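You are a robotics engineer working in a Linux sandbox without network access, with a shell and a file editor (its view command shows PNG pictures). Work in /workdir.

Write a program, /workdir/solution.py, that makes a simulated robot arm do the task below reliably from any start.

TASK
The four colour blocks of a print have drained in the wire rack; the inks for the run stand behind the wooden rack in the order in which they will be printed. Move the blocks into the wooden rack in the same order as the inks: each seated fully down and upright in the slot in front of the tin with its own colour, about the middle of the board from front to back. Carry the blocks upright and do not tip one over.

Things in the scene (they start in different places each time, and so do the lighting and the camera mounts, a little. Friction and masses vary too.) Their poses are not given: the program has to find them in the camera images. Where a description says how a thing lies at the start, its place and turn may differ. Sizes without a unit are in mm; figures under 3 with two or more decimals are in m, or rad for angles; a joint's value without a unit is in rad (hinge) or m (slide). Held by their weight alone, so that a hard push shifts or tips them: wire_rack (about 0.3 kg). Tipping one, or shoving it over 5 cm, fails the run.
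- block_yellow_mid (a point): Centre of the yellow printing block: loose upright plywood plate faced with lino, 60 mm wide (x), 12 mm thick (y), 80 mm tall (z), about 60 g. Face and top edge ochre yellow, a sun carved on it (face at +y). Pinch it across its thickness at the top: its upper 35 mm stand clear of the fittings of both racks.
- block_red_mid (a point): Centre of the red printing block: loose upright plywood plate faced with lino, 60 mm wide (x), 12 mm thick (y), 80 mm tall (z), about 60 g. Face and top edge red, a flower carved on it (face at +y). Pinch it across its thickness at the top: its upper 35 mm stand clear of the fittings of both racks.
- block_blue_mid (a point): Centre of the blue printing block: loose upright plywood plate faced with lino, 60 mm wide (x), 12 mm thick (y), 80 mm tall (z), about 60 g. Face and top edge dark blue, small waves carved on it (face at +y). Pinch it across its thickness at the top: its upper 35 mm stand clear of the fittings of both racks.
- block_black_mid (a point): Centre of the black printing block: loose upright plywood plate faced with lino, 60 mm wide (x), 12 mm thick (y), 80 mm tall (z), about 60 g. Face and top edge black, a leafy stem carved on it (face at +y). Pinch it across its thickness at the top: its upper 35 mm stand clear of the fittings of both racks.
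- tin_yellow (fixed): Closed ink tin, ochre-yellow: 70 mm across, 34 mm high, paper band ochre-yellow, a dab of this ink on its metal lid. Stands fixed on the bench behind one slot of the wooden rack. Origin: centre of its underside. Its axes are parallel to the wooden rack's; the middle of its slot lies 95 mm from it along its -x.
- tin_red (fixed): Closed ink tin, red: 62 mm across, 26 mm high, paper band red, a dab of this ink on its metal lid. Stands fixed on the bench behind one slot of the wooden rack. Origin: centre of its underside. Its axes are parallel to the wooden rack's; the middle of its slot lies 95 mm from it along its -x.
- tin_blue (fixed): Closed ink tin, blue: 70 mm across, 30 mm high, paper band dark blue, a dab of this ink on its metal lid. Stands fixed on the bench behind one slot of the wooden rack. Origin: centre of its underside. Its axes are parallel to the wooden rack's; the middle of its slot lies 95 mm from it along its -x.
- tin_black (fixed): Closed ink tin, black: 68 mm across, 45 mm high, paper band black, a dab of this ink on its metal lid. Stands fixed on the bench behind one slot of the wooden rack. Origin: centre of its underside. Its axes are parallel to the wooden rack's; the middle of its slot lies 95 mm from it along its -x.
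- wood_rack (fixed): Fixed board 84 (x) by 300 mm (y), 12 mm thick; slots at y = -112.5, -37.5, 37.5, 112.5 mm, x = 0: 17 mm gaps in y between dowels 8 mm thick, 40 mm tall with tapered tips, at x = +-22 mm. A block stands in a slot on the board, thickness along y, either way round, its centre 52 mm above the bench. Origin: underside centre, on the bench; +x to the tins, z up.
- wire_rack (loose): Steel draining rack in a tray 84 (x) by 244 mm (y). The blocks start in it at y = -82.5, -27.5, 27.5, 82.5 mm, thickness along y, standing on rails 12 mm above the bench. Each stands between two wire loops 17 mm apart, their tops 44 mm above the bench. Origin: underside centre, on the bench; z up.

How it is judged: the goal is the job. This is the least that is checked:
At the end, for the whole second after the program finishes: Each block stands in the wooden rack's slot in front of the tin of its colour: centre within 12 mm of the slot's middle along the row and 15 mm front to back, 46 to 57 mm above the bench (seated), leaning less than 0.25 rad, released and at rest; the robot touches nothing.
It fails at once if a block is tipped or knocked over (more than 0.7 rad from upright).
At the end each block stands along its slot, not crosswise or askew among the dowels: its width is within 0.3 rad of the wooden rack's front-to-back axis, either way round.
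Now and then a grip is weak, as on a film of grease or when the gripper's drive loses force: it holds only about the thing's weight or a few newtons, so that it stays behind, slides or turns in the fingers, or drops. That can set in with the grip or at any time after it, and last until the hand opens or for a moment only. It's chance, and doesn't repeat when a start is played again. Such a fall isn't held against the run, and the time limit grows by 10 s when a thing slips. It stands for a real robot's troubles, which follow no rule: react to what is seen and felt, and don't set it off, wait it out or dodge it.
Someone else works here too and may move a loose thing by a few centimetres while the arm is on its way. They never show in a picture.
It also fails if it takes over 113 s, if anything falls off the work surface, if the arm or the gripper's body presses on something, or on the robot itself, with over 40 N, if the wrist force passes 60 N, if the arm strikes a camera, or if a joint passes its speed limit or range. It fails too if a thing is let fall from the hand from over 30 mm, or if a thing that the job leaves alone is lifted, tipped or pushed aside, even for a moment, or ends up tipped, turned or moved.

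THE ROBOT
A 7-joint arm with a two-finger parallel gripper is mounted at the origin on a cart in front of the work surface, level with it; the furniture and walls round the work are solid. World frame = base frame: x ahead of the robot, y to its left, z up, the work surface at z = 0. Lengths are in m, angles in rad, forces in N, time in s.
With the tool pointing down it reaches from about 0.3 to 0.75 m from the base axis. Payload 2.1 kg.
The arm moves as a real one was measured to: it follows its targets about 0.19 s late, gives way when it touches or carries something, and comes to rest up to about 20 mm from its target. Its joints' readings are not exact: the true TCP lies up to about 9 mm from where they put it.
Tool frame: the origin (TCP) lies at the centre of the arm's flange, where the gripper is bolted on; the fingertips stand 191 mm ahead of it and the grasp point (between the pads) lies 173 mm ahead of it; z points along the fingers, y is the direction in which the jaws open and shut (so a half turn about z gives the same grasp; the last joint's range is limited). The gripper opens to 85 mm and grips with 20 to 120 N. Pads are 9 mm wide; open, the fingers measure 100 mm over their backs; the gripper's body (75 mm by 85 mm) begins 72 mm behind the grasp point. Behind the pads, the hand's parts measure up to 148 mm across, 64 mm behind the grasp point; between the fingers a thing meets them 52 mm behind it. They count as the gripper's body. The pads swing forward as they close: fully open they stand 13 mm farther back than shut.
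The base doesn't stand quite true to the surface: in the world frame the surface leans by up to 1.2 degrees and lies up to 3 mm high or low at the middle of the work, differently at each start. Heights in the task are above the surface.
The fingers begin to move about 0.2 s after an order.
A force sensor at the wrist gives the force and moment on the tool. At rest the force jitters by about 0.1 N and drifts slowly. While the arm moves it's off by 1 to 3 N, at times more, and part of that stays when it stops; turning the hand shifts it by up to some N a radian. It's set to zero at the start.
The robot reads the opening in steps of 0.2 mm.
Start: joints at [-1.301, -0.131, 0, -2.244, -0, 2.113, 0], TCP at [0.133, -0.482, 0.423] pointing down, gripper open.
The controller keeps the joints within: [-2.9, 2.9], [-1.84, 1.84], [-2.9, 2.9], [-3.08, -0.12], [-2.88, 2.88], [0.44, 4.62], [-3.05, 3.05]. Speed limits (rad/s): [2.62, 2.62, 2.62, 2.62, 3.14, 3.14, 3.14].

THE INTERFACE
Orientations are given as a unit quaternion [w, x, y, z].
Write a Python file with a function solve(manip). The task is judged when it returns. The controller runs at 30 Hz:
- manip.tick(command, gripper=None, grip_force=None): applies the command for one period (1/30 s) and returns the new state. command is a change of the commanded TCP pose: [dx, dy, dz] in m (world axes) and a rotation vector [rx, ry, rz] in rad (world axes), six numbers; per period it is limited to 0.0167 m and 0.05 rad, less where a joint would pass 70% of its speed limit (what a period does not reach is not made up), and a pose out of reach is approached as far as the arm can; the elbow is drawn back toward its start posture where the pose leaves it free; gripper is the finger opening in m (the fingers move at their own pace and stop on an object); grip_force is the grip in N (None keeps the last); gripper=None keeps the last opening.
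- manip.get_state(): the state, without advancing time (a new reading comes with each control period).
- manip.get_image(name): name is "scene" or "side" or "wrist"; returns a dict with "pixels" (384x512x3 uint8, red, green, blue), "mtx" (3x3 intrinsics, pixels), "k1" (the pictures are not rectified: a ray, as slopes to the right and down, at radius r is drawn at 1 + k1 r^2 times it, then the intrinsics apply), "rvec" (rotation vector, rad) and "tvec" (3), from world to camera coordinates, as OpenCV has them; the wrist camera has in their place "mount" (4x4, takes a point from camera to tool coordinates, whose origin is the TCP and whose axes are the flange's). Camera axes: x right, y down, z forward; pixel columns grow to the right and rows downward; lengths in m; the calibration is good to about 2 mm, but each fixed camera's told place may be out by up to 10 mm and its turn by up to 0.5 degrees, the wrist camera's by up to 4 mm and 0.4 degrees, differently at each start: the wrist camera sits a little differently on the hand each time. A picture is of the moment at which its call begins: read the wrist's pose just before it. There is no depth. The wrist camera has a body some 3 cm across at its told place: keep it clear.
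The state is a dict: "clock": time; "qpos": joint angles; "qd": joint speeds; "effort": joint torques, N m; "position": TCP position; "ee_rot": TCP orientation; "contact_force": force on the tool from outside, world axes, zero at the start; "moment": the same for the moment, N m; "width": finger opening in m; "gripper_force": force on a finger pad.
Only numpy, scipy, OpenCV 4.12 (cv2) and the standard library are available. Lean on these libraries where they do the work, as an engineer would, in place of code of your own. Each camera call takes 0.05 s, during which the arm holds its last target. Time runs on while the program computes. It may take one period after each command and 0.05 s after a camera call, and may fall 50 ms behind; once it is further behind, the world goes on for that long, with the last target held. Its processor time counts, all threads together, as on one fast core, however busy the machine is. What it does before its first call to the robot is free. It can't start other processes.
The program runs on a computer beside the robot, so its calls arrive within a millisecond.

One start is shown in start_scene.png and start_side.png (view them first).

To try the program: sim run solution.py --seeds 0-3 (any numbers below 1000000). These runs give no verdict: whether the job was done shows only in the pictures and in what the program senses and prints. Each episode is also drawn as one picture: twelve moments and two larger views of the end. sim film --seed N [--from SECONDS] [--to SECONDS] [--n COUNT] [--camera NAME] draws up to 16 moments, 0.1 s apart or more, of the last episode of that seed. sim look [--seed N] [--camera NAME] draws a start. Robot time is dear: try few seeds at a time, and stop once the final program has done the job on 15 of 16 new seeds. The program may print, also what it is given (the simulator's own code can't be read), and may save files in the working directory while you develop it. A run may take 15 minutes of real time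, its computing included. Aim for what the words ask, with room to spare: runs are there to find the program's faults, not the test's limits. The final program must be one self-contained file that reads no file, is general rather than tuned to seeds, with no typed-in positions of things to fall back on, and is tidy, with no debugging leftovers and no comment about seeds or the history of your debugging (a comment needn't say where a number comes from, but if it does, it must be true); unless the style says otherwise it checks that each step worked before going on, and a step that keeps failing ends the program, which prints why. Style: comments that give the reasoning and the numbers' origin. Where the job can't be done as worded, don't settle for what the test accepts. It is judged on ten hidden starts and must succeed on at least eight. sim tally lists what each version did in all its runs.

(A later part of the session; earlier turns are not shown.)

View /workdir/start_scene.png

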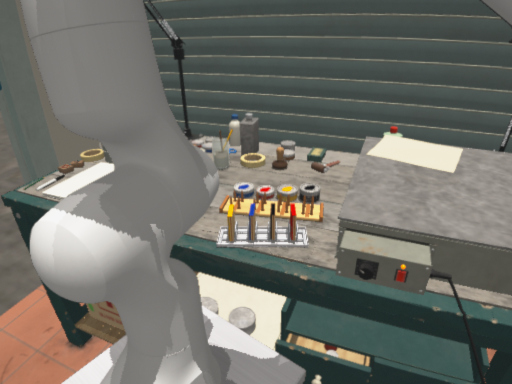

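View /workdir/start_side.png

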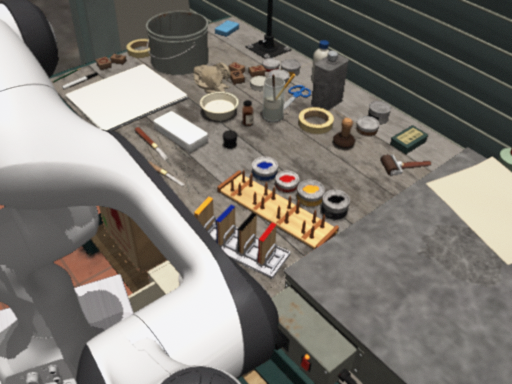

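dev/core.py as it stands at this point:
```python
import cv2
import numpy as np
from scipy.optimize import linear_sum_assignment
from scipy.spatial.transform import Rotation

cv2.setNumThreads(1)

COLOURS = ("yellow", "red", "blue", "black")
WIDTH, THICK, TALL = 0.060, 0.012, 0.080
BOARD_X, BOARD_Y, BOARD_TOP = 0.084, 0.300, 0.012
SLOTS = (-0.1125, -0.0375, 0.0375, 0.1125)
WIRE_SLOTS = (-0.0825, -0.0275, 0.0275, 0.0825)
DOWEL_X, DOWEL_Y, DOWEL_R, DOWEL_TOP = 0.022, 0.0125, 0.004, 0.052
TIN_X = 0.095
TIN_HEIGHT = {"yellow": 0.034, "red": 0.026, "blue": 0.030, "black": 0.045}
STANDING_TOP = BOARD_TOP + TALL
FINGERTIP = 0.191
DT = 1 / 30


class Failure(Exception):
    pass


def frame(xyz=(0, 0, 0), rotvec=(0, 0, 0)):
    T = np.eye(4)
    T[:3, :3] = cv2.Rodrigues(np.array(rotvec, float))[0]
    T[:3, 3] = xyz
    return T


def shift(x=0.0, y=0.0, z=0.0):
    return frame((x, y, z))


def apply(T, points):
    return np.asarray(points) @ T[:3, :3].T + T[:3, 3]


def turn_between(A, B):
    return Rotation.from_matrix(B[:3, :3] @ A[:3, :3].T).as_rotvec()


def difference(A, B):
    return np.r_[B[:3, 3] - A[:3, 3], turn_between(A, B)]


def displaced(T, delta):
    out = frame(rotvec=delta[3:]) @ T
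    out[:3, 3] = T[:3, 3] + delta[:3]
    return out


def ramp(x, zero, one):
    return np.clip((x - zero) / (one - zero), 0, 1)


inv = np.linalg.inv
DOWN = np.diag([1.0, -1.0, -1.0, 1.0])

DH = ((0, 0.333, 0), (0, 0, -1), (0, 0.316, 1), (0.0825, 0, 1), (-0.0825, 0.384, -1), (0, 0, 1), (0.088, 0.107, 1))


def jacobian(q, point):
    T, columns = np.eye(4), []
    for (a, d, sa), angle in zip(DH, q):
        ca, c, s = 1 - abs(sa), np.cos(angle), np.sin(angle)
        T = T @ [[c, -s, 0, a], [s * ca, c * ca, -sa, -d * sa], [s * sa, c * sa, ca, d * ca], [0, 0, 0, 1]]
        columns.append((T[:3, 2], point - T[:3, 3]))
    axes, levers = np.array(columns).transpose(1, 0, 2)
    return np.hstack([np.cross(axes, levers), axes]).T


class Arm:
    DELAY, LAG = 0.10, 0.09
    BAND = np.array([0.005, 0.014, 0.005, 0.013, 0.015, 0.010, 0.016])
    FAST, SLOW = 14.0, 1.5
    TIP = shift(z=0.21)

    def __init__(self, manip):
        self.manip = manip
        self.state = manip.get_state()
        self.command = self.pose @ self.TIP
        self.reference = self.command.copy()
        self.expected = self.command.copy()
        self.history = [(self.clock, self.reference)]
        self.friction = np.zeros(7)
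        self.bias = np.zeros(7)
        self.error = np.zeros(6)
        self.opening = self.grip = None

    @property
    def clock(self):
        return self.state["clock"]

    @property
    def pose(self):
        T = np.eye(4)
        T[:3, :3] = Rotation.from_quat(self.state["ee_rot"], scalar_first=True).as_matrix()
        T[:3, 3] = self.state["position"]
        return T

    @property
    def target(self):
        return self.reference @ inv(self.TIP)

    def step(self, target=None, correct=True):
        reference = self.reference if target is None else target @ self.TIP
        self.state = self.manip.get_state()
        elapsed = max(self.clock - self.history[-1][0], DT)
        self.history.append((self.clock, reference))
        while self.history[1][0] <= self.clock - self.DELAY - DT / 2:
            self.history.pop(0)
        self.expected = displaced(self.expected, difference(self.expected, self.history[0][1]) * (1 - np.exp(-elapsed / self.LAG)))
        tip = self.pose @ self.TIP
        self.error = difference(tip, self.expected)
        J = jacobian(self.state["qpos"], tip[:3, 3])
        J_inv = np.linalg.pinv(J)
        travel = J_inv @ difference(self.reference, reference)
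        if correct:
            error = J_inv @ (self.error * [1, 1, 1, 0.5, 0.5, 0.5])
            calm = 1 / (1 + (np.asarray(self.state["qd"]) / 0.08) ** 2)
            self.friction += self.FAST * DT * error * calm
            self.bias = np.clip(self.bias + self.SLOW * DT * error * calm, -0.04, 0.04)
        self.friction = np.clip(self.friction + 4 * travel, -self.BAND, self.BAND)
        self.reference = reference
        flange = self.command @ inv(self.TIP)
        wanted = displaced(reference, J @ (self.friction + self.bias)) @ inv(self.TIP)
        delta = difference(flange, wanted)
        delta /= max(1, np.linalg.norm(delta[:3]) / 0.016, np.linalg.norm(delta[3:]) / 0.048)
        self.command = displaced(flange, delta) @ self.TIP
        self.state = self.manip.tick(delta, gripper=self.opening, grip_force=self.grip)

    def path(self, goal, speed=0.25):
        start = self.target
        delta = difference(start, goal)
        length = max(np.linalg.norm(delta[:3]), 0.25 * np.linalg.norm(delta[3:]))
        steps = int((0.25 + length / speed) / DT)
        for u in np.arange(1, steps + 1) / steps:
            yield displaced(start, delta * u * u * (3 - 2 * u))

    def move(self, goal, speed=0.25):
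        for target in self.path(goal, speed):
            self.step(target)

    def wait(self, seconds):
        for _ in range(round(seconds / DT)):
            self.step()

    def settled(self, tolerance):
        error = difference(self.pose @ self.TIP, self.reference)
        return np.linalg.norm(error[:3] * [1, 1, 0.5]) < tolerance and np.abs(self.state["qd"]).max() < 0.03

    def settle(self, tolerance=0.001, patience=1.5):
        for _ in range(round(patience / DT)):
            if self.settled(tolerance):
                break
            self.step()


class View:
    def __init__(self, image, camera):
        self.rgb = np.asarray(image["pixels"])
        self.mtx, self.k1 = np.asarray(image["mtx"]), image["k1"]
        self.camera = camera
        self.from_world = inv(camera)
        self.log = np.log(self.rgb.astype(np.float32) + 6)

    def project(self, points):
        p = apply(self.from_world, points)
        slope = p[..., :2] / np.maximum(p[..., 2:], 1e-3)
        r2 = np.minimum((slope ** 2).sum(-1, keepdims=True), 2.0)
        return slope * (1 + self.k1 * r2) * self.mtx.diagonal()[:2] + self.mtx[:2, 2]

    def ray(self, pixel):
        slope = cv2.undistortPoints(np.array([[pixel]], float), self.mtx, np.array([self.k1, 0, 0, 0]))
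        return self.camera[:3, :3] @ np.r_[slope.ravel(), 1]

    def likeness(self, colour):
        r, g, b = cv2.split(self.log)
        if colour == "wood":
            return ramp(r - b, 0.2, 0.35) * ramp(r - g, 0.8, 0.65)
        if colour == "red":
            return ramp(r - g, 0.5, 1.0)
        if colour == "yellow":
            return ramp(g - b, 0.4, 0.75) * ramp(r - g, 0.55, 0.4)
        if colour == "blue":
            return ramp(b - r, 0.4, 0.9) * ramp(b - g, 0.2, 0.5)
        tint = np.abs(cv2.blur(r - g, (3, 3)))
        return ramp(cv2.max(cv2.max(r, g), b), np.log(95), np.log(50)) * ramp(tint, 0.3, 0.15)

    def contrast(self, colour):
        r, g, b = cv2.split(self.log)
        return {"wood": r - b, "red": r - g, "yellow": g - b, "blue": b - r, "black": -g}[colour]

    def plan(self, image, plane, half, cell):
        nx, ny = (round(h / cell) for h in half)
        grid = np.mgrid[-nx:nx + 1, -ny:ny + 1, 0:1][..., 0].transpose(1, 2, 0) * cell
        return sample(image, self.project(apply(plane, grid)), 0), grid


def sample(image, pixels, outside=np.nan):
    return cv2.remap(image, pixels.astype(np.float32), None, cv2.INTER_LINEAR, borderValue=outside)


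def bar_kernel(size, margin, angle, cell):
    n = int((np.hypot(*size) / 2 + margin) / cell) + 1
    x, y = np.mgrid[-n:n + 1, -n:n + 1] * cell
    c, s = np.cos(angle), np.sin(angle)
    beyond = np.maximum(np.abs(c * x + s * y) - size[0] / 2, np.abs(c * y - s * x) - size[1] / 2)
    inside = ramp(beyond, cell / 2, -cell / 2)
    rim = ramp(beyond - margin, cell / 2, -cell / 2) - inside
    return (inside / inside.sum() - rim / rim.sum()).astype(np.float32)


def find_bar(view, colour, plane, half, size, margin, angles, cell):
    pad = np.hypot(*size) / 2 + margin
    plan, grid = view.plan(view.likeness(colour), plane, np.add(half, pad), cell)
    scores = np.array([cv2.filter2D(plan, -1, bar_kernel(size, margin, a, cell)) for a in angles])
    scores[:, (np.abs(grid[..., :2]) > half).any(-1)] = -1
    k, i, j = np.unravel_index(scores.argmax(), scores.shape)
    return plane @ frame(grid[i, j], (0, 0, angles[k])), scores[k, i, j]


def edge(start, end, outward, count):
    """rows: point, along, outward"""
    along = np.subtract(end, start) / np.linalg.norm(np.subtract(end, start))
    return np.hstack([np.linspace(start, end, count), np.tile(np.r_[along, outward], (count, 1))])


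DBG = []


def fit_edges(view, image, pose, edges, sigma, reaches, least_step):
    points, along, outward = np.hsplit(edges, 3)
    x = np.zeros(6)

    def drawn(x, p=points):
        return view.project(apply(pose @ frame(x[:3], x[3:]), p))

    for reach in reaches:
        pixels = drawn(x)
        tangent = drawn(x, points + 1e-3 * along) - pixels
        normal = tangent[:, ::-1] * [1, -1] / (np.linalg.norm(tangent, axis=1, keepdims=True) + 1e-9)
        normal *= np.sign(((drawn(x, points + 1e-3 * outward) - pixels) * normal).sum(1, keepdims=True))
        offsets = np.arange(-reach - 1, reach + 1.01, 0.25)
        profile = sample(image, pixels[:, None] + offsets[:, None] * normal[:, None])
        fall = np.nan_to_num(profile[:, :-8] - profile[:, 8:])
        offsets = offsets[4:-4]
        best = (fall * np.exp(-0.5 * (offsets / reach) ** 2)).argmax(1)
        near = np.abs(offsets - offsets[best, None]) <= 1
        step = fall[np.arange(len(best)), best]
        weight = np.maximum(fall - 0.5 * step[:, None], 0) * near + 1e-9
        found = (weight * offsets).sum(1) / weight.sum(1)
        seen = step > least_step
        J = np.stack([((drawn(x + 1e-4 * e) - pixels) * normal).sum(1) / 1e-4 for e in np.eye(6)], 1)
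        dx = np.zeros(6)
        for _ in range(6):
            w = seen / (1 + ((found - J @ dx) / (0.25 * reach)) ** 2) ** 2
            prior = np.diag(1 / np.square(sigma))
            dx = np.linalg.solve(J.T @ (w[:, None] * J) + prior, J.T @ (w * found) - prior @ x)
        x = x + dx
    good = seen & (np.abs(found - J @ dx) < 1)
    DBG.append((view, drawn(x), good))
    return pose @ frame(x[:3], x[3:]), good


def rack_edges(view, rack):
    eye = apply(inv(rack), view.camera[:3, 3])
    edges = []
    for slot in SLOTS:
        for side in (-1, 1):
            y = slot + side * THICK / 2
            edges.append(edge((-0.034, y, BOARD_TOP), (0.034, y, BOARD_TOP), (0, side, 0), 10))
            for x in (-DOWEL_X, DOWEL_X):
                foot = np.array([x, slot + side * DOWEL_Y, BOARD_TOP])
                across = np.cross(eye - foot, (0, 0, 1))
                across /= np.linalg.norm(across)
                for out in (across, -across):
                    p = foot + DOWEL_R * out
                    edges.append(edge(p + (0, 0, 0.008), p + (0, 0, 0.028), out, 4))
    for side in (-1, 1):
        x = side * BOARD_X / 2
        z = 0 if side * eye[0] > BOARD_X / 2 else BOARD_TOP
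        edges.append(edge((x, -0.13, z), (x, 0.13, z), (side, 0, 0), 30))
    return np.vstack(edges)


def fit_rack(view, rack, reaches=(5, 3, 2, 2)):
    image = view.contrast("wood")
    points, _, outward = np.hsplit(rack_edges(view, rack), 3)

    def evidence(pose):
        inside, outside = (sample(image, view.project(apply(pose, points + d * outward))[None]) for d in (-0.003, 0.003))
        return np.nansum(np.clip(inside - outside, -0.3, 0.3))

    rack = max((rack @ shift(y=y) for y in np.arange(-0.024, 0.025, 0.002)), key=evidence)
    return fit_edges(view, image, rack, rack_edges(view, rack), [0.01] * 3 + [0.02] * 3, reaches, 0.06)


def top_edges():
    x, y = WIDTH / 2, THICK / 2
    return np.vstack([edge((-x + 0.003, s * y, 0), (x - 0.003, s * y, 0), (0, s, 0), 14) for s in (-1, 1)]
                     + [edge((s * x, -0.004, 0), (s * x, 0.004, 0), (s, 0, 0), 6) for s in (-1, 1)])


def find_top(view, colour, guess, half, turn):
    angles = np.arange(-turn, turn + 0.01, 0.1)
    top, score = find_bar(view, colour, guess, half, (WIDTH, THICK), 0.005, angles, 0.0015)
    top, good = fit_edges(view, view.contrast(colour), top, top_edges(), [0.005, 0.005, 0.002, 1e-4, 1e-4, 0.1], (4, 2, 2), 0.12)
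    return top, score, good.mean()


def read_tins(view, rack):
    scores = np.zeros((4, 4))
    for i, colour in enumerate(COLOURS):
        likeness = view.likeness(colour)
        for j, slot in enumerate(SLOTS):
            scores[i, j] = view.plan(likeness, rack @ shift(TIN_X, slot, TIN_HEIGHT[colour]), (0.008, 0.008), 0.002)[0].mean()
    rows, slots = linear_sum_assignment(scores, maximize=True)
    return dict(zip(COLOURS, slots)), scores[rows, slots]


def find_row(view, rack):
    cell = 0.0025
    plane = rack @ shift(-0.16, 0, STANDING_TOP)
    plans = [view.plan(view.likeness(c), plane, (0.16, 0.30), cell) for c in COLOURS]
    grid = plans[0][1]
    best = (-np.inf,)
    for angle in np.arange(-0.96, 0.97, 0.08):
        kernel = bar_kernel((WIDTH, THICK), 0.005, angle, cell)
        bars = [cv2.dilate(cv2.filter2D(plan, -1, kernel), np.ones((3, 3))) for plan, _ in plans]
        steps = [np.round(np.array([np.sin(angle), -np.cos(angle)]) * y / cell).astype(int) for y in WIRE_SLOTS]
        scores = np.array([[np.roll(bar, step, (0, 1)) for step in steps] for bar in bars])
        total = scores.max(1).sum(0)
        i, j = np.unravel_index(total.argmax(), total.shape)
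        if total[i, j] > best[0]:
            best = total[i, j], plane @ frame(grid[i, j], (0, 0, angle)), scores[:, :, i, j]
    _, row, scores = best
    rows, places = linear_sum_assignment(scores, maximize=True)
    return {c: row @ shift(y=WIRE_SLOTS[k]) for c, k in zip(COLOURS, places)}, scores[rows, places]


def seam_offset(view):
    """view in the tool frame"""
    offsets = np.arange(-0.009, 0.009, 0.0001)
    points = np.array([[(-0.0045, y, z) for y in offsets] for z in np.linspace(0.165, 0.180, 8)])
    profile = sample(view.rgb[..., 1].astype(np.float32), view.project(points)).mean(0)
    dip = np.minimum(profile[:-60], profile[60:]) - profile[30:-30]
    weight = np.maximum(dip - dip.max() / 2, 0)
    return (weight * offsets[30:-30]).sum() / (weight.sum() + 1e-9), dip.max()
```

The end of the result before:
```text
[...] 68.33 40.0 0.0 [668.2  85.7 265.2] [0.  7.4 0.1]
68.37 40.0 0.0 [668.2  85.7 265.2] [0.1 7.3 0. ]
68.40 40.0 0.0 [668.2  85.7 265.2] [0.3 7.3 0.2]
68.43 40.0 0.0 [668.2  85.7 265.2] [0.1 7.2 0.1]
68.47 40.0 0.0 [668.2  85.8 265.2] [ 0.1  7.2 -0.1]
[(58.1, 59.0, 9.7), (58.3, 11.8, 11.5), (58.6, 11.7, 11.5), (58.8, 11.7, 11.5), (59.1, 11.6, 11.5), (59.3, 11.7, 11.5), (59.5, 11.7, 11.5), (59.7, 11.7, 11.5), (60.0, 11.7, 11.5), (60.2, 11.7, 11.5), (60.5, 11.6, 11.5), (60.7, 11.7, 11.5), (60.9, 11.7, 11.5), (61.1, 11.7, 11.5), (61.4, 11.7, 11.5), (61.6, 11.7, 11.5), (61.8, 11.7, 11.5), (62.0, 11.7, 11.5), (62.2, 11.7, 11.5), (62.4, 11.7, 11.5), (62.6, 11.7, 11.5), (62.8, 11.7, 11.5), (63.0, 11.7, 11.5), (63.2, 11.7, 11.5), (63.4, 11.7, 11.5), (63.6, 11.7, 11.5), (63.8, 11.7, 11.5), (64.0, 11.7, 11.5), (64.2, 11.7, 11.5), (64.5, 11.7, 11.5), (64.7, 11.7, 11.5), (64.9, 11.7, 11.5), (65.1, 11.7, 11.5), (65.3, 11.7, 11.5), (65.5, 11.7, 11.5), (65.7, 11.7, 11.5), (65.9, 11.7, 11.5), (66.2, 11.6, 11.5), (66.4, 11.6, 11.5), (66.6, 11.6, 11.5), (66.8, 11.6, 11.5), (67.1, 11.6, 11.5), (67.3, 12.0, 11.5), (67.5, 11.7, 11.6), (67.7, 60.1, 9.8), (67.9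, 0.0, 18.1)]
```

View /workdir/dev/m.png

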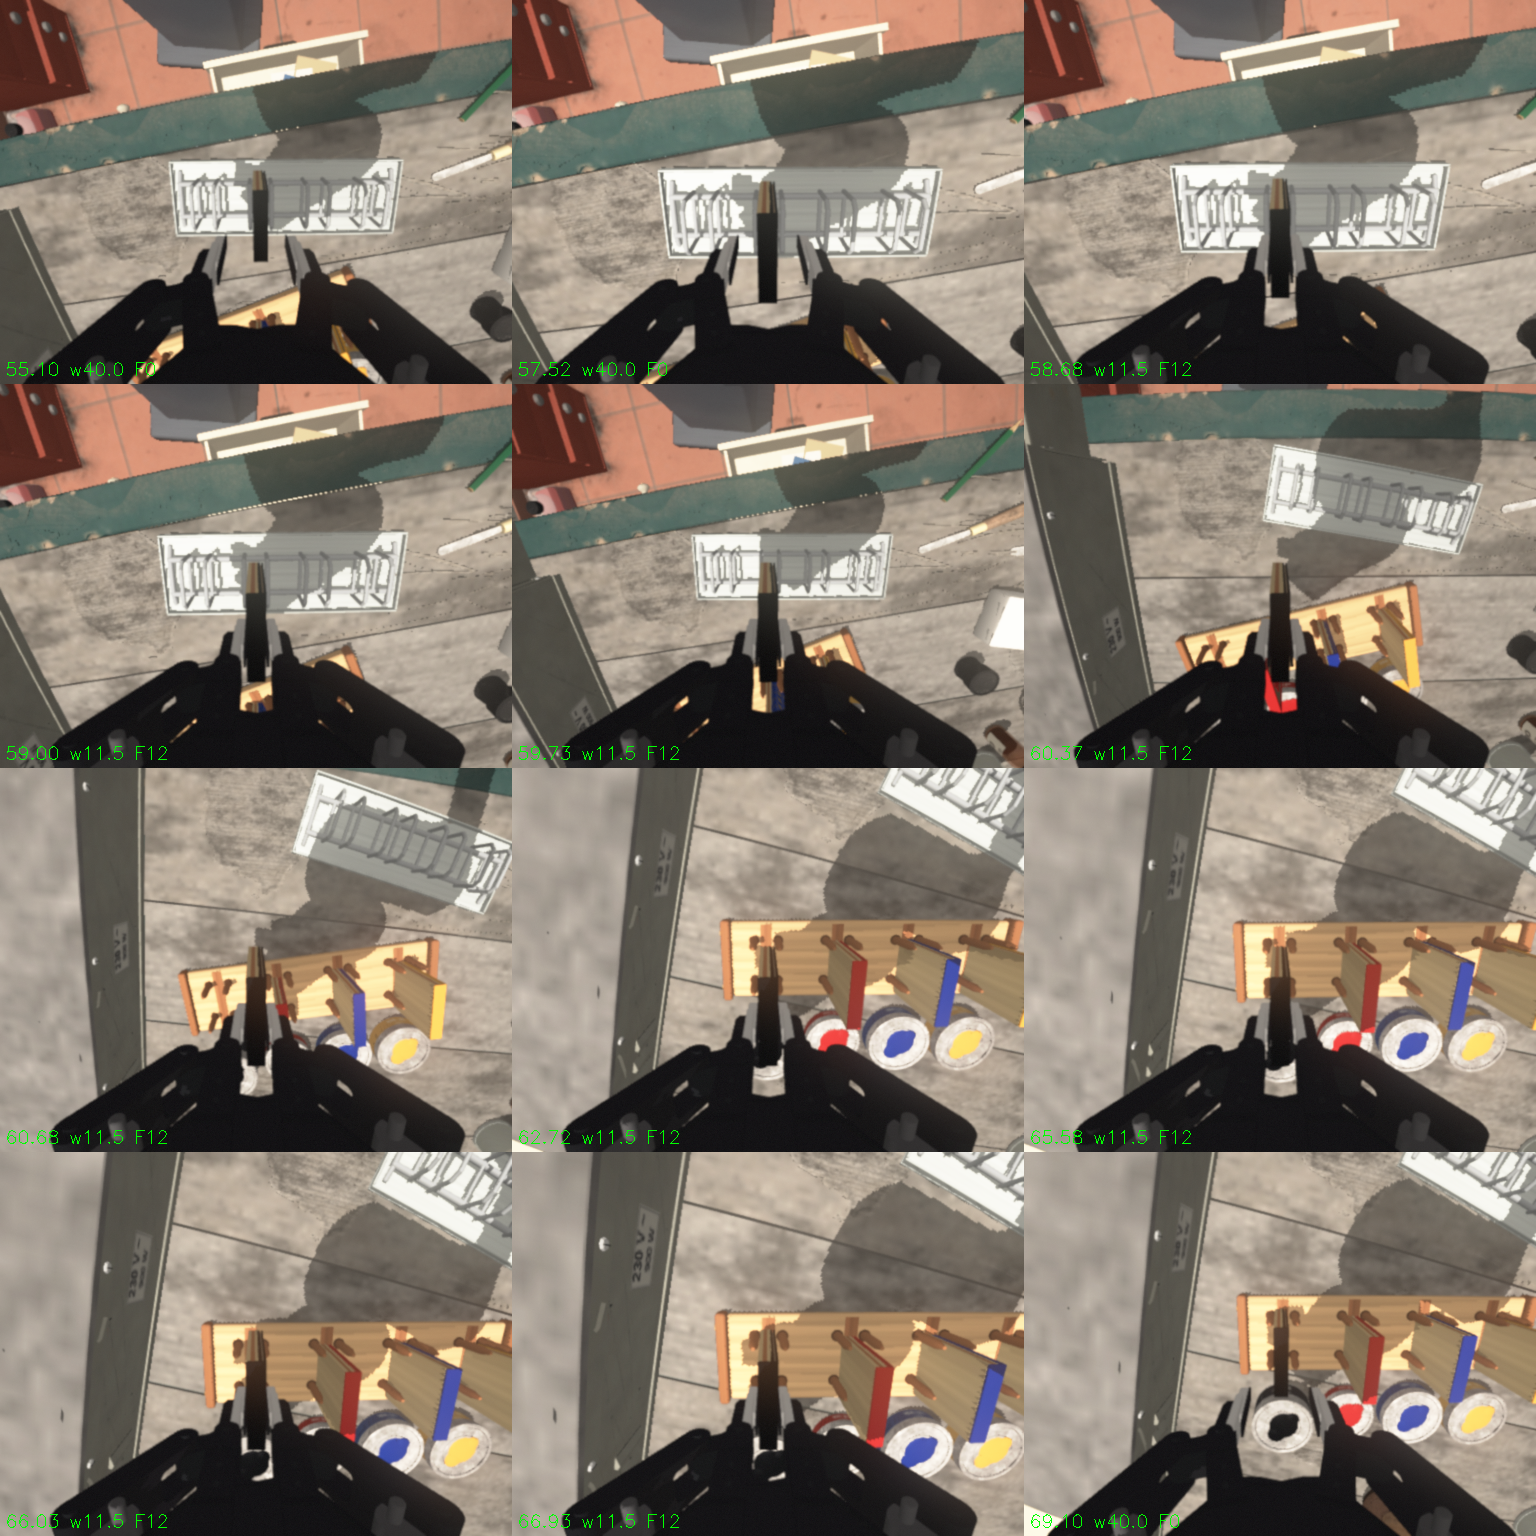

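```bash
cd /workdir; cat > dev/ident.py <<'E'
import sys,pickle;sys.path.insert(0,"dev")
from core import *
from scipy.optimize import least_squares
np.set_printoptions(precision=4,suppress=True,linewidth=200)
def fk(q):
    T=np.eye(4)
    for (a,d,sa),t in zip(DH,q):
        ca,c,s=1-abs(sa),np.cos(t),np.sin(t);T=T@[[c,-s,0,a],[s*ca,c*ca,-sa,-d*sa],[s*sa,c*sa,ca,d*ca],[0,0,0,1]]
    return T
def ik(q,T,k,W):
    for i in range(2):
        F=fk(q);J=jacobian(q,F[:3,3]);Jp=np.linalg.pinv(J);q=q+Jp@difference(F,T)+(i==0)*k*(np.eye(7)-Jp@J)@(W*(Q0-q))
    return q
Q0=np.array([-1.301,-.131,0,-2.244,0,2.113,0])
def cmds(log,k,W):
    q=log[0]["qpos"].copy();T=fk(q);o=[]
    for l in log:
        if "c" in l: T=displaced(T,l["c"])
        else: T=frame(l["cp"],Rotation.from_quat(l["cr"]).as_rotvec())
        q=ik(q,T,k,W);o.append(q)
    return np.array(o)
if __name__=="__main__":
  for f in sys.argv[1:]:
    log,_=pickle.load(open(f,"rb"));t=np.array([l["clock"] for l in log]);Q=np.array([l["qpos"] for l in log]);QD=np.array([l["qd"] for l in log])
    best=None
    for W in ([0,0,1,0,0,0,0],[0,1,1,1,1,1,0]):
      for k in (.015,.02,.025,.03,.04):
        QC=cmds(log,k,np.array(W));e=np.sqrt(np.mean((QC[:-6,2]-Q[6:,2])**2));print(W,k,e)
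        if best is None or e<best[0]:best=e,QC
    QC=best[1];pickle.dump((t,Q,QD,QC),open(f+".qc","wb"))
    h=1/150;tt=np.arange(0,t[-1],h)
    def sim(P): # rows: tau,lag,band,bias,inertia ; columns any
        tau,lag,band,bias,m=P;n=P.shape[1];j=np.arange(n)%7
        U=np.stack([np.interp(tt-tau[i],t-DT/2,QC[:,j[i]]) for i in range(n)],1)+bias
        q=Q[0,j].copy();v=np.zeros(n);o=np.empty((len(tt),n));m=np.abs(m)+1e-5
        for i in range(len(tt)):
            f=U[i]-q+m*v/h;v=np.sign(f)*np.maximum(abs(f)-band,0)/(lag+m/h+h);q=q+v*h;o[i]=q
        return np.stack([np.interp(t,tt+h,o[:,i]) for i in range(n)],1)
    P=np.array([[.05]*7,[.13]*7,[.012]*7,[0]*7,[.003]*7]);sc=np.array([.01,.01,.001,.001,.0005]);w=(t>5)
    for it in range(10):
        o=sim(np.hstack([P]+[P+np.eye(5)[k][:,None]*sc[k]*.3 for k in range(5)]))
        for j in range(7):
            J=np.stack([(o[w,7*(k+1)+j]-o[w,j])/.3 for k in range(5)],1);r=Q[w,j]-o[w,j]
            P[:,j]+=np.clip(np.linalg.solve(J.T@J+1e-6*np.eye(5),J.T@r),-2,2)*sc*.8
    print(f);print(P);print("rms mrad",1e3*np.std(Q[w]-sim(P)[w],0))
E
python3 dev/ident.py dev/p1.pkl rec/93838152.pkl
```

```text
[0, 0, 1, 0, 0, 0, 0] 0.015 0.06572021968936562
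[0, 0, 1, 0, 0, 0, 0] 0.02 0.03004953870607286
[0, 0, 1, 0, 0, 0, 0] 0.025 0.013514393880385996
[0, 0, 1, 0, 0, 0, 0] 0.03 0.021424197000294833
[0, 0, 1, 0, 0, 0, 0] 0.04 0.043480186174420614
[0, 1, 1, 1, 1, 1, 0] 0.015 0.05619322840443538
[0, 1, 1, 1, 1, 1, 0] 0.02 0.02390721363850718
[0, 1, 1, 1, 1, 1, 0] 0.025 0.013164993605428821
[0, 1, 1, 1, 1, 1, 0] 0.03 0.024152294709831913
[0, 1, 1, 1, 1, 1, 0] 0.04 0.045785671914315804
dev/p1.pkl
[[ 0.0988  0.0862  0.1389  0.1092  0.0842 -0.0178  0.0764]
 [ 0.0667  0.1652  0.0244  0.1725  0.2223  0.1585  0.1216]
 [ 0.0164  0.019   0.0148  0.0189  0.0176  0.0261  0.0269]
 [ 0.0083  0.0069 -0.0106 -0.0051  0.0002  0.0137  0.0027]
 [ 0.0063  0.011   0.011   0.0033  0.0004  0.011   0.0037]]
rms mrad [7.1203 3.5954 8.2845 6.8637 1.4037 6.1414 3.8181]
[0, 0, 1, 0, 0, 0, 0] 0.015 0.05524348823271382
[0, 0, 1, 0, 0, 0, 0] 0.02 0.02640852012230137
[0, 0, 1, 0, 0, 0, 0] 0.025 0.014500733467469122
[0, 0, 1, 0, 0, 0, 0] 0.03 0.02038619846118877
[0, 0, 1, 0, 0, 0, 0] 0.04 0.0378007449928972
[0, 1, 1, 1, 1, 1, 0] 0.015 0.046582544924254406
[0, 1, 1, 1, 1, 1, 0] 0.02 0.02136388045880068
[0, 1, 1, 1, 1, 1, 0] 0.025 0.016854295545324537
[0, 1, 1, 1, 1, 1, 0] 0.03 0.025604016926316503
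[0, 1, 1, 1, 1, 1, 0] 0.04 0.0424891941324329
rec/93838152.pkl
[[ 0.1732  0.1279  0.0406  0.1455  0.1179  0.057   0.0548]
 [ 0.0203  0.136   0.1165  0.1238  0.0249  0.1721  0.1441]
 [ 0.0094  0.0144  0.01    0.0177  0.0206  0.0203  0.026 ]
 [ 0.0128  0.0068 -0.0113 -0.004   0.0056  0.013  -0.0022]
 [ 0.0028  0.0081  0.011   0.0011  0.0027  0.011   0.0069]]
rms mrad [4.6486 7.1642 5.1938 8.539  2.6726 7.3627 5.446 ]
```

```bash
cd /workdir; cat > dev/plot.py <<'E'
import numpy as np,cv2
def plot(t,panels,fn="dev/m.png",W=1500,H=200):
    im=np.full((H*len(panels),W,3),255,np.uint8);C=[(0,0,220),(0,150,0),(220,0,0),(0,0,0),(200,0,200),(0,160,200),(150,150,0)]
    X=(t-t[0])/(t[-1]-t[0])*(W-1)
    for s in range(int(t[0])+1,int(t[-1])+1):
        x=int(np.interp(s,t,X));cv2.line(im,(x,0),(x,len(im)),(225,225,225));cv2.putText(im,str(s),(x,len(im)-3),0,.4,0)
    for k,p in enumerate(panels):
        nm,ys=p[0],np.array(p[1]);lo,hi=(ys.min(),ys.max()) if len(p)<3 else p[2]
        Y=lambda y:k*H+H-5-(np.clip(y,lo,hi)-lo)/(hi-lo+1e-9)*(H-10)
        cv2.line(im,(0,k*H),(W,k*H),0);cv2.line(im,(0,int(Y(0))),(W,int(Y(0))),(180,180,180))
        for y,c in zip(ys,C): cv2.polylines(im,[(np.c_[X,Y(y)]*16).astype(np.int32)],False,c,1,cv2.LINE_AA,4)
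        cv2.putText(im,"%s [%.1f %.1f]"%(nm,lo,hi),(5,k*H+15),0,.5,0)
    cv2.imwrite(fn,im)
E
python3 - <<'E'
import sys,pickle;sys.path.insert(0,"dev")
from plot import *
t,Q,QD,QC=pickle.load(open("rec/93838152.pkl.qc","rb"))
w=(t>15.6)&(t<21)
plot(t[w],[("q%d"%(j+1),[(QC[w,j]-Q[w,j].mean())*1e3,(Q[w,j]-Q[w,j].mean())*1e3]) for j in range(7)])
E
```

View /workdir/dev/m.png

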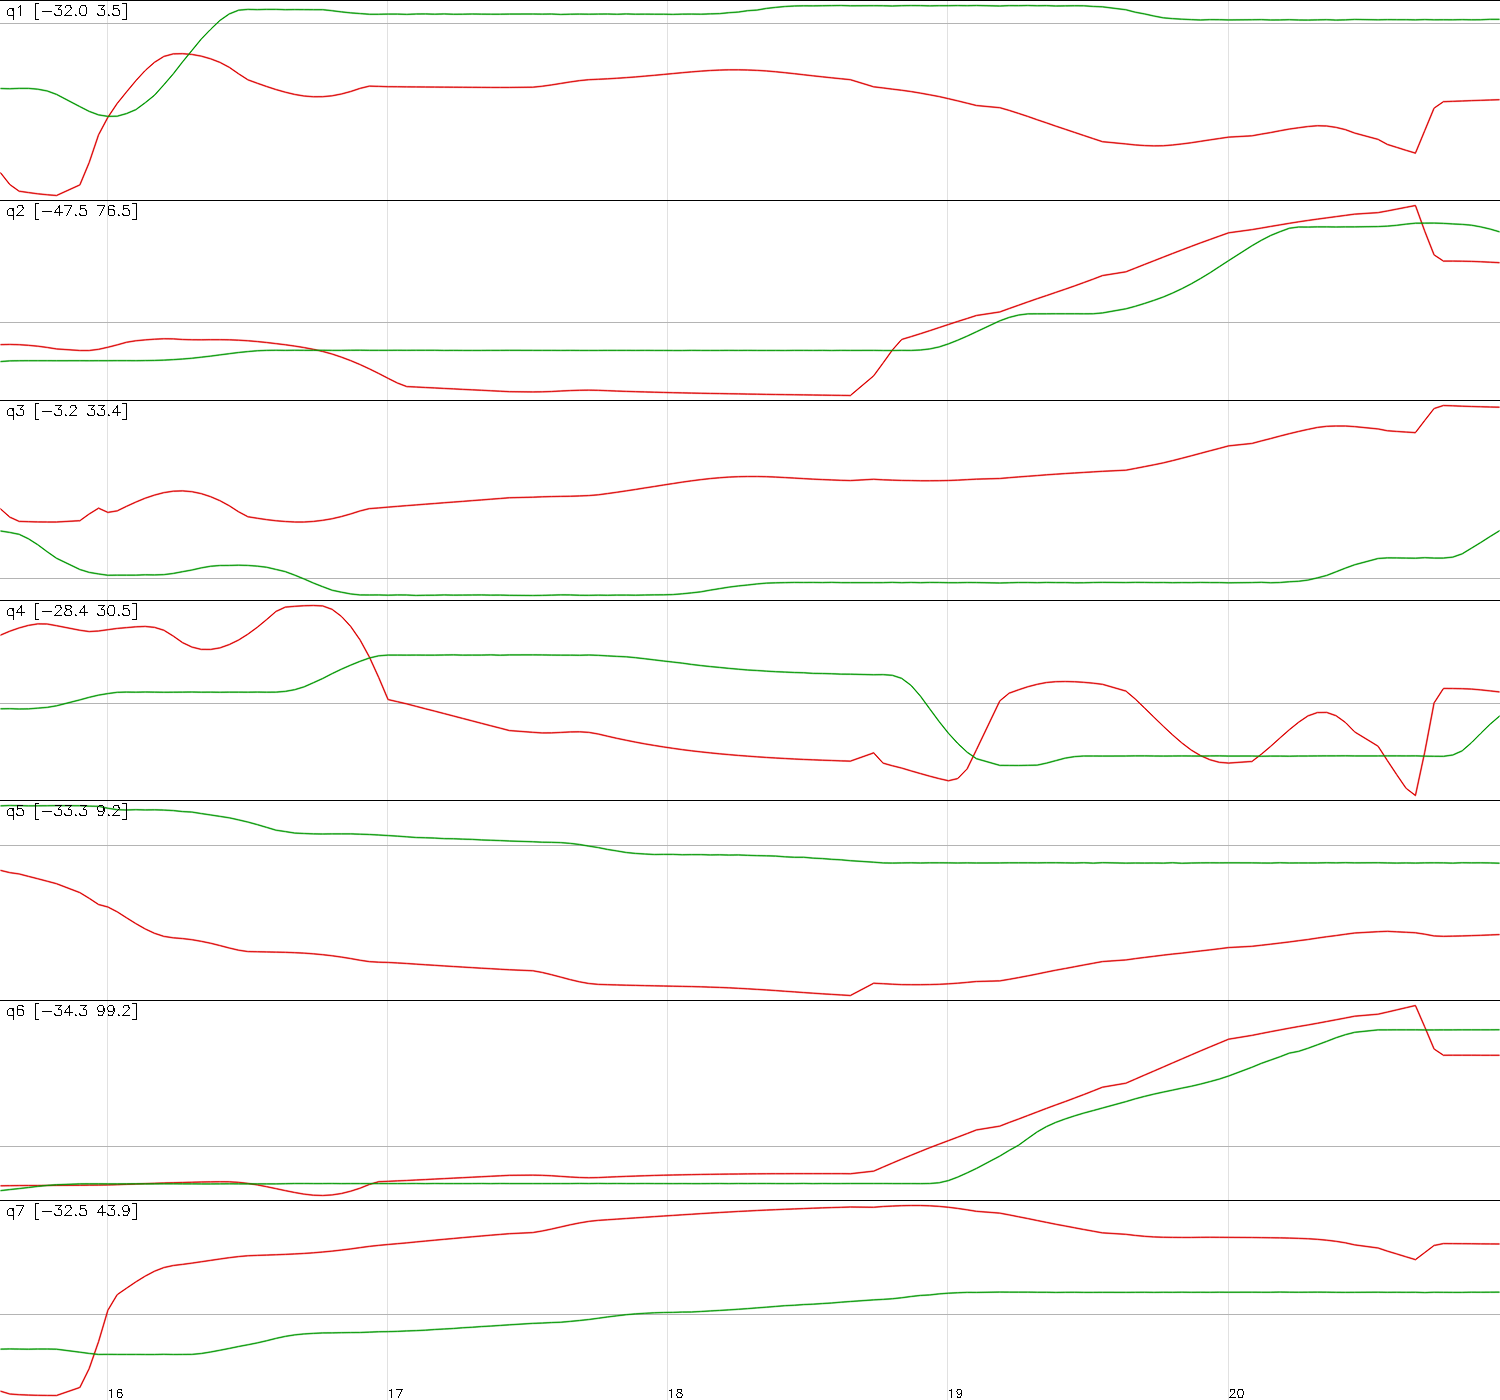

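```bash
cd /workdir; cat > dev/id2.py <<'E'
import sys,pickle;sys.path.insert(0,"dev")
from ident import *
np.set_printoptions(precision=2,suppress=True,linewidth=200)
def frames(q):
    T=np.eye(4);o=[]
    for (a,d,sa),t in zip(DH,q):
        ca,c,s=1-abs(sa),np.cos(t),np.sin(t);T=T@[[c,-s,0,a],[s*ca,c*ca,-sa,-d*sa],[s*sa,c*sa,ca,d*ca],[0,0,0,1]];o.append(T)
    return o
def Yg(q):
    F=frames(q);Y=np.zeros((7,28));g=np.array([0,0,9.81])
    for i in range(7):
        for j in range(i+1):
            w=np.cross(g,F[j][:3,2]);Y[j,4*i]=w@(F[i][:3,3]-F[j][:3,3]);Y[j,4*i+1:4*i+4]=w@F[i][:3,:3]
    return Y
if __name__=="__main__":
  for f in ("dev/p1.pkl","rec/93838152.pkl"):
    log,_=pickle.load(open(f,"rb"));t,Q,QD,QC=pickle.load(open(f+".qc","rb"));E=np.array([l["effort"] for l in log])
    Js=[jacobian(q,fk(q)[:3,3]) for q in Q];G=np.array([Yg(q) for q in Q]);w=np.where(t>5)[0];js=[1,3,5]
    best=(9,)
    for dl in (0,.017,.033,.05,.067,.083,.1,.117,.133,.15):
        U=np.stack([np.interp(t-dl,t,QC[:,j]) for j in range(7)],1)-Q;X=[]
        for i in w:
            J=Js[i];A=J[:3].T@J[:3];B=J[3:].T@J[3:]
            X.append(np.c_[np.diag(U[i])[:,js],A@U[i],B@U[i],-np.diag(QD[i])[:,js],-A@QD[i],-B@QD[i],np.eye(7)[:,js],G[i]][js])
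        X=np.vstack(X);y=E[w][:,js].ravel();c=np.linalg.solve(X.T@X+1e-7*np.eye(X.shape[1]),X.T@y);r=(y-X@c).reshape(-1,3);print(dl,c[:10],r.std(0))
    # friction from effort
    for j in range(7):
        i=w[(abs(QD[w,j])>.01)];acc=np.gradient(QD,t,axis=0)
        X=np.c_[np.sign(QD[i,j]),QD[i,j],acc[i],np.ones(len(i)),G[i,j]];c=np.linalg.solve(X.T@X+1e-4*np.eye(X.shape[1]),X.T@E[i,j]);print(j+1,c[:9],np.std(E[i,j]-X@c))
E
python3 dev/id2.py
```

```text
0 [ 28.9   20.35  25.81 298.59  32.05   7.22   5.39   3.46  44.4    0.74] [0.17 0.21 0.08]
0.017 [ 29.48  21.89  25.68 321.57  29.54   7.13   5.64   3.18  43.8    1.1 ] [0.13 0.16 0.06]
0.033 [ 29.76  23.15  25.43 345.51  26.73   6.96   5.8    2.91  43.17   1.39] [0.09 0.12 0.05]
0.05 [ 29.84  24.18  25.09 369.56  23.8    6.69   5.79   2.58  41.58   1.65] [0.06 0.07 0.03]
0.067 [ 29.6   24.84  24.67 394.78  20.51   6.33   5.66   2.26  39.68   1.84] [0.02 0.03 0.02]
0.083 [ 29.26  25.1   24.28 415.26  17.95   5.92   5.38   1.94  36.82   1.97] [0.03 0.03 0.01]
0.1 [ 28.63  24.95  23.85 436.51  15.27   5.43   4.97   1.61  33.36   2.05] [0.07 0.08 0.02]
0.117 [ 28.    24.49  23.49 452.52  14.63   4.91   4.44   1.27  28.76   2.11] [0.11 0.13 0.03]
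0.133 [ 27.24  23.72  23.18 465.69  15.49   4.39   3.88   0.96  24.04   2.14] [0.14 0.17 0.05]
0.15 [ 26.55  22.78  22.95 474.27  22.34   3.83   3.24   0.61  18.19   2.22] [0.18 0.21 0.05]
1 [ 0.89 -0.8   1.68 -0.24  1.26  0.19  0.1   0.17  0.01] 0.09604676203621923
2 [ 1.16 -0.06 -0.17  2.19 -0.1  -0.94 -0.01 -0.06  0.03] 0.0698848685163925
3 [ 0.81 -1.46  1.49 -0.24  1.49  0.18 -0.01  0.09 -0.03] 0.06745721117704141
4 [ 0.9   0.13  0.06 -0.95  0.2   1.01  0.01 -0.02 -0.01] 0.07345048900453965
5 [ 0.88  0.22 -0.02 -0.01 -0.01  0.04  0.07  0.05 -0.  ] 0.004041846997907856
6 [ 0.72  0.11  0.01 -0.16  0.01  0.19  0.03  0.13 -0.  ] 0.011039871458874547
7 [ 0.54 -0.05  0.02 -0.02 -0.02  0.03 -0.03  0.02  0.03] 0.01234476915674132
0 [ 35.19  15.97  22.5  144.55   6.01   8.02   4.28   3.05  14.71  -3.76] [0.61 0.55 0.23]
0.017 [ 36.17  18.27  24.02 182.84   7.54   8.02   4.72   3.13  19.37  -2.96] [0.52 0.48 0.19]
0.033 [ 36.69  20.69  25.16 222.97   8.32   7.9    5.13   3.09  23.66  -2.11] [0.44 0.4  0.16]
0.05 [ 35.07  23.02  25.45 286.46  11.33   7.42   5.47   2.84  29.72  -0.66] [0.3  0.28 0.11]
0.067 [ 33.21  24.97  25.35 348.69  12.97   6.91   5.64   2.5   34.05   0.73] [0.16 0.15 0.06]
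0.083 [ 30.64  25.55  24.9  413.04  14.65   6.34   5.5    2.14  37.01   1.88] [0.13 0.14 0.04]
0.1 [ 32.9   24.82  26.   426.72  10.86   6.3    5.     2.    32.81   1.71] [0.33 0.33 0.08]
0.117 [ 37.03  22.82  27.85 413.25   5.82   6.34   4.26   1.92  25.64   0.6 ] [0.51 0.48 0.13]
0.133 [ 46.32  21.75  30.59 315.83  -2.63   6.53   3.63   1.82  12.77  -1.61] [0.69 0.62 0.18]
0.15 [ 51.56  20.93  31.75 245.68  -7.22   6.08   3.06   1.43   3.71  -2.94] [0.8  0.69 0.22]
1 [ 0.93 -1.06  1.88 -0.13  1.16 -0.03  0.09  0.02 -0.13] 0.18704453460828127
2 [ 1.21 -0.03 -0.22  2.32  0.04 -1.01  0.26 -0.17  0.03] 0.33848052518048133
3 [ 0.8  -0.33  1.43 -0.01  1.36 -0.07  0.04 -0.02 -0.06] 0.18319540849064175
4 [ 0.96  0.04  0.06 -1.05 -0.07  1.21 -0.02  0.27  0.01] 0.22622843910484483
5 [ 0.68  0.74  0.02 -0.05  0.08 -0.    0.12 -0.06  0.03] 0.21885785064382565
6 [ 0.67  0.17 -0.02 -0.14 -0.04  0.18  0.03  0.1   0.01] 0.1293539689539372
7 [ 0.54 -0.03  0.01 -0.01  0.    0.   -0.   -0.    0.04] 0.01454398699306713
```

```bash
cd /workdir; python3 - <<'E'
s=open("dev/core.py").read()
a=s.index("    DELAY, LAG");b=s.index("    TIP =")
s=s[:a]+'''    DELAY, LAG = 0.10, 0.09
    JOINT_STIFFNESS = np.diag([40.0, 30, 50, 25, 35, 25, 10])
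    TOOL_STIFFNESS = np.diag([400.0, 400, 400, 15, 15, 15])
    FRICTION = np.array([0.9, 1.15, 0.8, 0.9, 0.75, 0.7, 0.54])
    P = dict(fast=100., slow=1.5, trav=300., calm=0.08, rot=0.5, share=0.8, kp=0., kd=0., lim=1.)
'''+s[b:]
a=s.index("        J = jacobian(self.state");b=s.index("        delta = difference(flange, wanted)")
s=s[:a]+'''        P = self.P
        J = jacobian(self.state["qpos"], tip[:3, 3])
        J_flange = jacobian(self.state["qpos"], self.state["position"])
        J_inv = np.linalg.pinv(J)
        K = self.JOINT_STIFFNESS + J_flange.T @ self.TOOL_STIFFNESS @ J_flange
        travel = J_inv @ difference(self.reference, reference)
        error = J_inv @ (self.error * [1, 1, 1, P["rot"], P["rot"], P["rot"]]) * correct
        speed = np.abs(self.state["qd"])
        self.bias += P["slow"] * DT * error / (1 + (speed.max() / P["calm"]) ** 2)
        self.bias = np.clip(self.bias, -0.03, 0.03)
        stuck = 1 / (1 + (speed / (0.01 * P["lim"])) ** 2)
        self.friction = np.clip(self.friction + P["trav"] * travel + P["fast"] * DT * error * stuck, -1, 1)
        offset = self.bias + P["kp"] * error + np.linalg.solve(K, P["share"] * self.FRICTION * self.friction)
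        self.reference = reference
        flange = self.command @ inv(self.TIP)
        wanted = displaced(reference, J @ offset) @ inv(self.TIP)
'''+s[b:]
open("dev/core.py","w").write(s)
E
cat > dev/fake.py <<'E'
import os;os.environ["OMP_NUM_THREADS"]=os.environ["OPENBLAS_NUM_THREADS"]="1"
import sys,pickle;sys.path.insert(0,"dev")
from id2 import *
MASS=[4.97,.647,3.23,3.59,1.226,1.667,.735+1.2];COM=[(0,0,-.05),(0,-.03,0),(.027,.039,-.066),(-.053,.104,.027),(-.012,.041,-.038),(.06,-.014,-.01),(0,0,.02)];IN=[.02,.02,.03,.025,.03,.004,.012]
def mass(q):
    F=frames(q);M=np.diag([.2,.2,.2,.2,.08,.08,.08]);Z=np.array([f[:3,2] for f in F]);O=np.array([f[:3,3] for f in F])
    for i in range(7):
        Jv=np.cross(Z,apply(F[i],COM[i])-O);Jv[i+1:]=0;Jw=Z.copy();Jw[i+1:]=0;M=M+MASS[i]*Jv@Jv.T+IN[i]*Jw@Jw.T
    return M
class Fake:
    def __init__(s,q,seed,var=.25):
        r=np.random.default_rng(seed);s.F=np.array([.9,1.18,.8,.93,.8,.7,.54])*r.uniform(1-var,1+var,7);s.b=r.normal(0,1,7)*[.05,.4,.05,.3,.1,.2,.02]*(var>0)
        s.q=q.copy();s.v=np.zeros(7);s.qc=q.copy();s.T=fk(q);s.t=0;s.buf=[q.copy()]*9;s.f=np.zeros(7);s.n=0
    def get_state(s):
        T=fk(s.q);return dict(clock=s.t,qpos=s.q.copy(),qd=s.v.copy(),position=T[:3,3],ee_rot=Rotation.from_matrix(T[:3,:3]).as_quat(scalar_first=True))
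    def run(s,n,old):
        h=1/180
        if s.n%4==0:
            J=jacobian(s.q,fk(s.q)[:3,3]);s.K=np.diag([40,30,50,25,35,25,10])+J.T@np.diag([400]*3+[15]*3)@J;s.D=np.diag([4,6,5,5,3,2,1])+J.T@np.diag([37]*3+[2]*3)@J;s.M=mass(s.q);s.A=np.linalg.inv(s.M+h*s.D)
        s.n+=1;A=s.A
        for i in range(n):
            s.buf.append(old+(s.qc-old)*(i+1)/n);u=s.buf[-14] if len(s.buf)>14 else s.buf[0]
            v=A@(s.M@s.v+h*(s.K@(u-s.q)+s.b+s.f))
            for it in range(2):
                for j in range(7):
                    nf=min(max(s.f[j]-v[j]/(h*A[j,j]),-s.F[j]),s.F[j]);v+=A[j]*(h*(nf-s.f[j]));s.f[j]=nf
            s.v=v;s.q=s.q+h*v;s.t+=h
        s.buf=s.buf[-20:]
    def tick(s,c,gripper=None,grip_force=None):
        s.T=displaced(s.T,c);old=s.qc;s.qc=ik(s.qc,s.T,.025,np.array([0,0,1,0,0,0,0]));s.run(6,old);return s.get_state()
    def get_image(s,n): s.run(9,s.qc)
def trial(seed,P=None,full=False):
    if P: Arm.P=P
    r=np.random.default_rng(seed);A=frame((r.uniform(.39,.46),r.uniform(.03,.3),.265),(0,0,r.uniform(-.1,.6)))@DOWN;B=frame((r.uniform(.52,.66),r.uniform(.08,.34),.36),(0,0,r.uniform(0,.55)))@DOWN
    q=np.array([.3,0,0,-2.4,0,2.4,0])
    for i in range(30): q=ik(q,A,.5,np.array([0,0,1,0,0,0,0]))
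    m=Fake(q,seed);a=Arm(m);L=[];st=a.step;ph=[0]
    def step(*x,**k):
        st(*x,**k);tip=a.pose@shift(z=.24);e=difference(a.expected@shift(z=.03),tip);L.append(np.r_[a.clock,ph[0],B[:3,:3].T@e[:3]*1e3,B[:3,:3].T@e[3:]*1e3])
    a.step=step;a.wait(.5);ph[0]=1
    a.move(shift(z=.098)@A,.15);ph[0]=2;a.move(B);B=shift(z=-.04)@B;a.move(B,.1);a.wait(.4);ph[0]=3;a.wait(.2);m.get_image(0);ph[0]=4
    B=B@shift(r.normal(0,.002),r.normal(0,.003));a.move(B,.05);a.wait(.4);ph[0]=5;a.wait(.4);ph[0]=6
    a.move(shift(z=-.058)@B,.04);a.wait(.3);L=np.array(L)
    if full: return L
    rm=lambda p,c:np.sqrt(np.mean(L[L[:,1]==p][:,c]**2))
    return np.array([rm(1,3),rm(1,2),rm(3,3),rm(3,2),rm(5,3),rm(5,2),rm(5,4),rm(6,3),rm(6,2),rm(6,4),rm(6,5),rm(6,6),rm(6,7)])
WT=np.array([.3,.1,.3,.1,1,.2,.2,1.5,.3,.2,.03,.03,.03])
def cost(P):
    R=np.sqrt(np.mean(np.array([trial(s,P) for s in range(8)])**2,0));return R@WT,R
if __name__=="__main__":
    log,_=pickle.load(open("rec/93838152.pkl","rb"));m=Fake(log[0]["qpos"],0,0);e=[]
    for l in log:
        if l["clock"]-m.t>.045: m.run(int(round((l["clock"]-m.t-DT)*180)),m.qc)
        e.append(m.tick(l["c"])["position"]-l["position"])
    print("replay rms mm",np.std(e,0)*1e3)
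    from multiprocessing import Pool
    keys=["fast","slow","trav","calm","rot","share","kp","lim"];mu=np.log([200,1.5,300,.1,.5,.8,.2,1]);sd=np.array([.9,.5,.8,.7,.5,.25,.9,.8]);r=np.random.default_rng(0)
    with Pool(4) as p:
        print(p.map(cost,[dict(fast=0,slow=s,trav=0,calm=.1,rot=1,share=0,kp=0,lim=1) for s in (0,1.5,2.5)]))
        for g in range(9):
            X=mu+sd*r.normal(size=(28,len(mu)));X[0]=mu;res=p.map(cost,[dict(zip(keys,np.exp(x))) for x in X]);o=np.argsort([c[0] for c in res])[:7]
            print(g,"%.2f %.2f"%(res[0][0],res[o[0]][0]),np.exp(X[o[0]]),res[o[0]][1],flush=True);mu=X[o].mean(0);sd=.5*sd+.55*X[o].std(0)
        print(np.exp(mu),sd)
E
time python3 dev/fake.py
```

```text
replay rms mm [1.25 0.81 1.29]
[(np.float64(8.995516782145982), array([ 0.4 ,  2.4 ,  2.09,  5.04,  1.15,  5.17,  1.96,  1.11,  4.39,  4.04,  5.81, 15.73, 16.27])), (np.float64(4.4885925148178405), array([0.38, 2.29, 1.67, 2.94, 0.57, 1.52, 1.2 , 0.65, 2.31, 1.63, 2.32, 4.02, 1.74])), (np.float64(5.077815575366193), array([0.37, 2.23, 1.16, 1.59, 0.63, 1.9 , 1.49, 0.85, 2.63, 2.71, 3.08, 5.02, 2.76]))]
0 4.97 3.04 [706.52   2.67  45.22   0.24   0.59   0.89   0.28   1.36] [0.28 1.32 0.59 1.73 0.74 1.03 1.13 0.35 0.94 1.68 1.15 2.03 2.33]
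1 3.43 2.83 [588.91   1.75  62.39   0.12   0.69   0.75   0.32   0.84] [0.25 1.31 0.74 1.43 0.66 0.81 0.81 0.38 0.97 1.39 1.58 1.84 1.34]
2 2.74 2.29 [2420.81    2.22   81.97    0.11    0.48    0.55    0.3     0.36] [0.23 1.38 0.69 0.85 0.51 0.66 0.53 0.28 0.86 1.27 1.44 1.53 0.91]
3 2.43 2.37 [1617.16    2.44  114.11    0.08    0.47    0.6     0.09    0.72] [0.24 1.45 0.61 1.6  0.45 0.58 0.76 0.29 0.92 1.29 1.39 1.21 1.42]
4 2.32 2.32 [1534.86    2.33   90.77    0.08    0.51    0.62    0.11    0.86] [0.24 1.43 0.63 1.61 0.43 0.63 0.76 0.27 0.88 1.27 1.32 1.18 1.69]
5 2.43 2.34 [1933.6     1.94   86.57    0.18    0.5     0.66    0.12    0.83] [0.24 1.38 0.72 1.1  0.41 0.71 0.44 0.32 0.9  1.43 1.35 1.36 1.76]
6 2.39 2.32 [2219.55    2.86  113.33    0.06    0.53    0.58    0.07    0.85] [0.24 1.49 0.69 1.76 0.4  0.43 0.64 0.3  0.91 1.3  1.1  1.26 1.5 ]
7 2.33 2.25 [2930.07    3.15   87.1     0.05    0.56    0.55    0.25    0.89] [0.24 1.43 0.77 1.35 0.41 0.56 0.62 0.28 0.9  1.16 1.1  1.19 1.2 ]
8 2.26 2.26 [2299.85    2.32   89.09    0.08    0.49    0.6     0.21    0.87] [0.24 1.4  0.7  1.12 0.46 0.62 0.65 0.27 0.81 1.25 1.32 1.32 1.37]
[1857.46    2.3    85.7     0.1     0.52    0.59    0.15    0.88] [0.24 0.15 0.27 0.31 0.11 0.08 0.5  0.21]

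real	2m34.759s
user	8m55.473s
sys	0m0.204s
```

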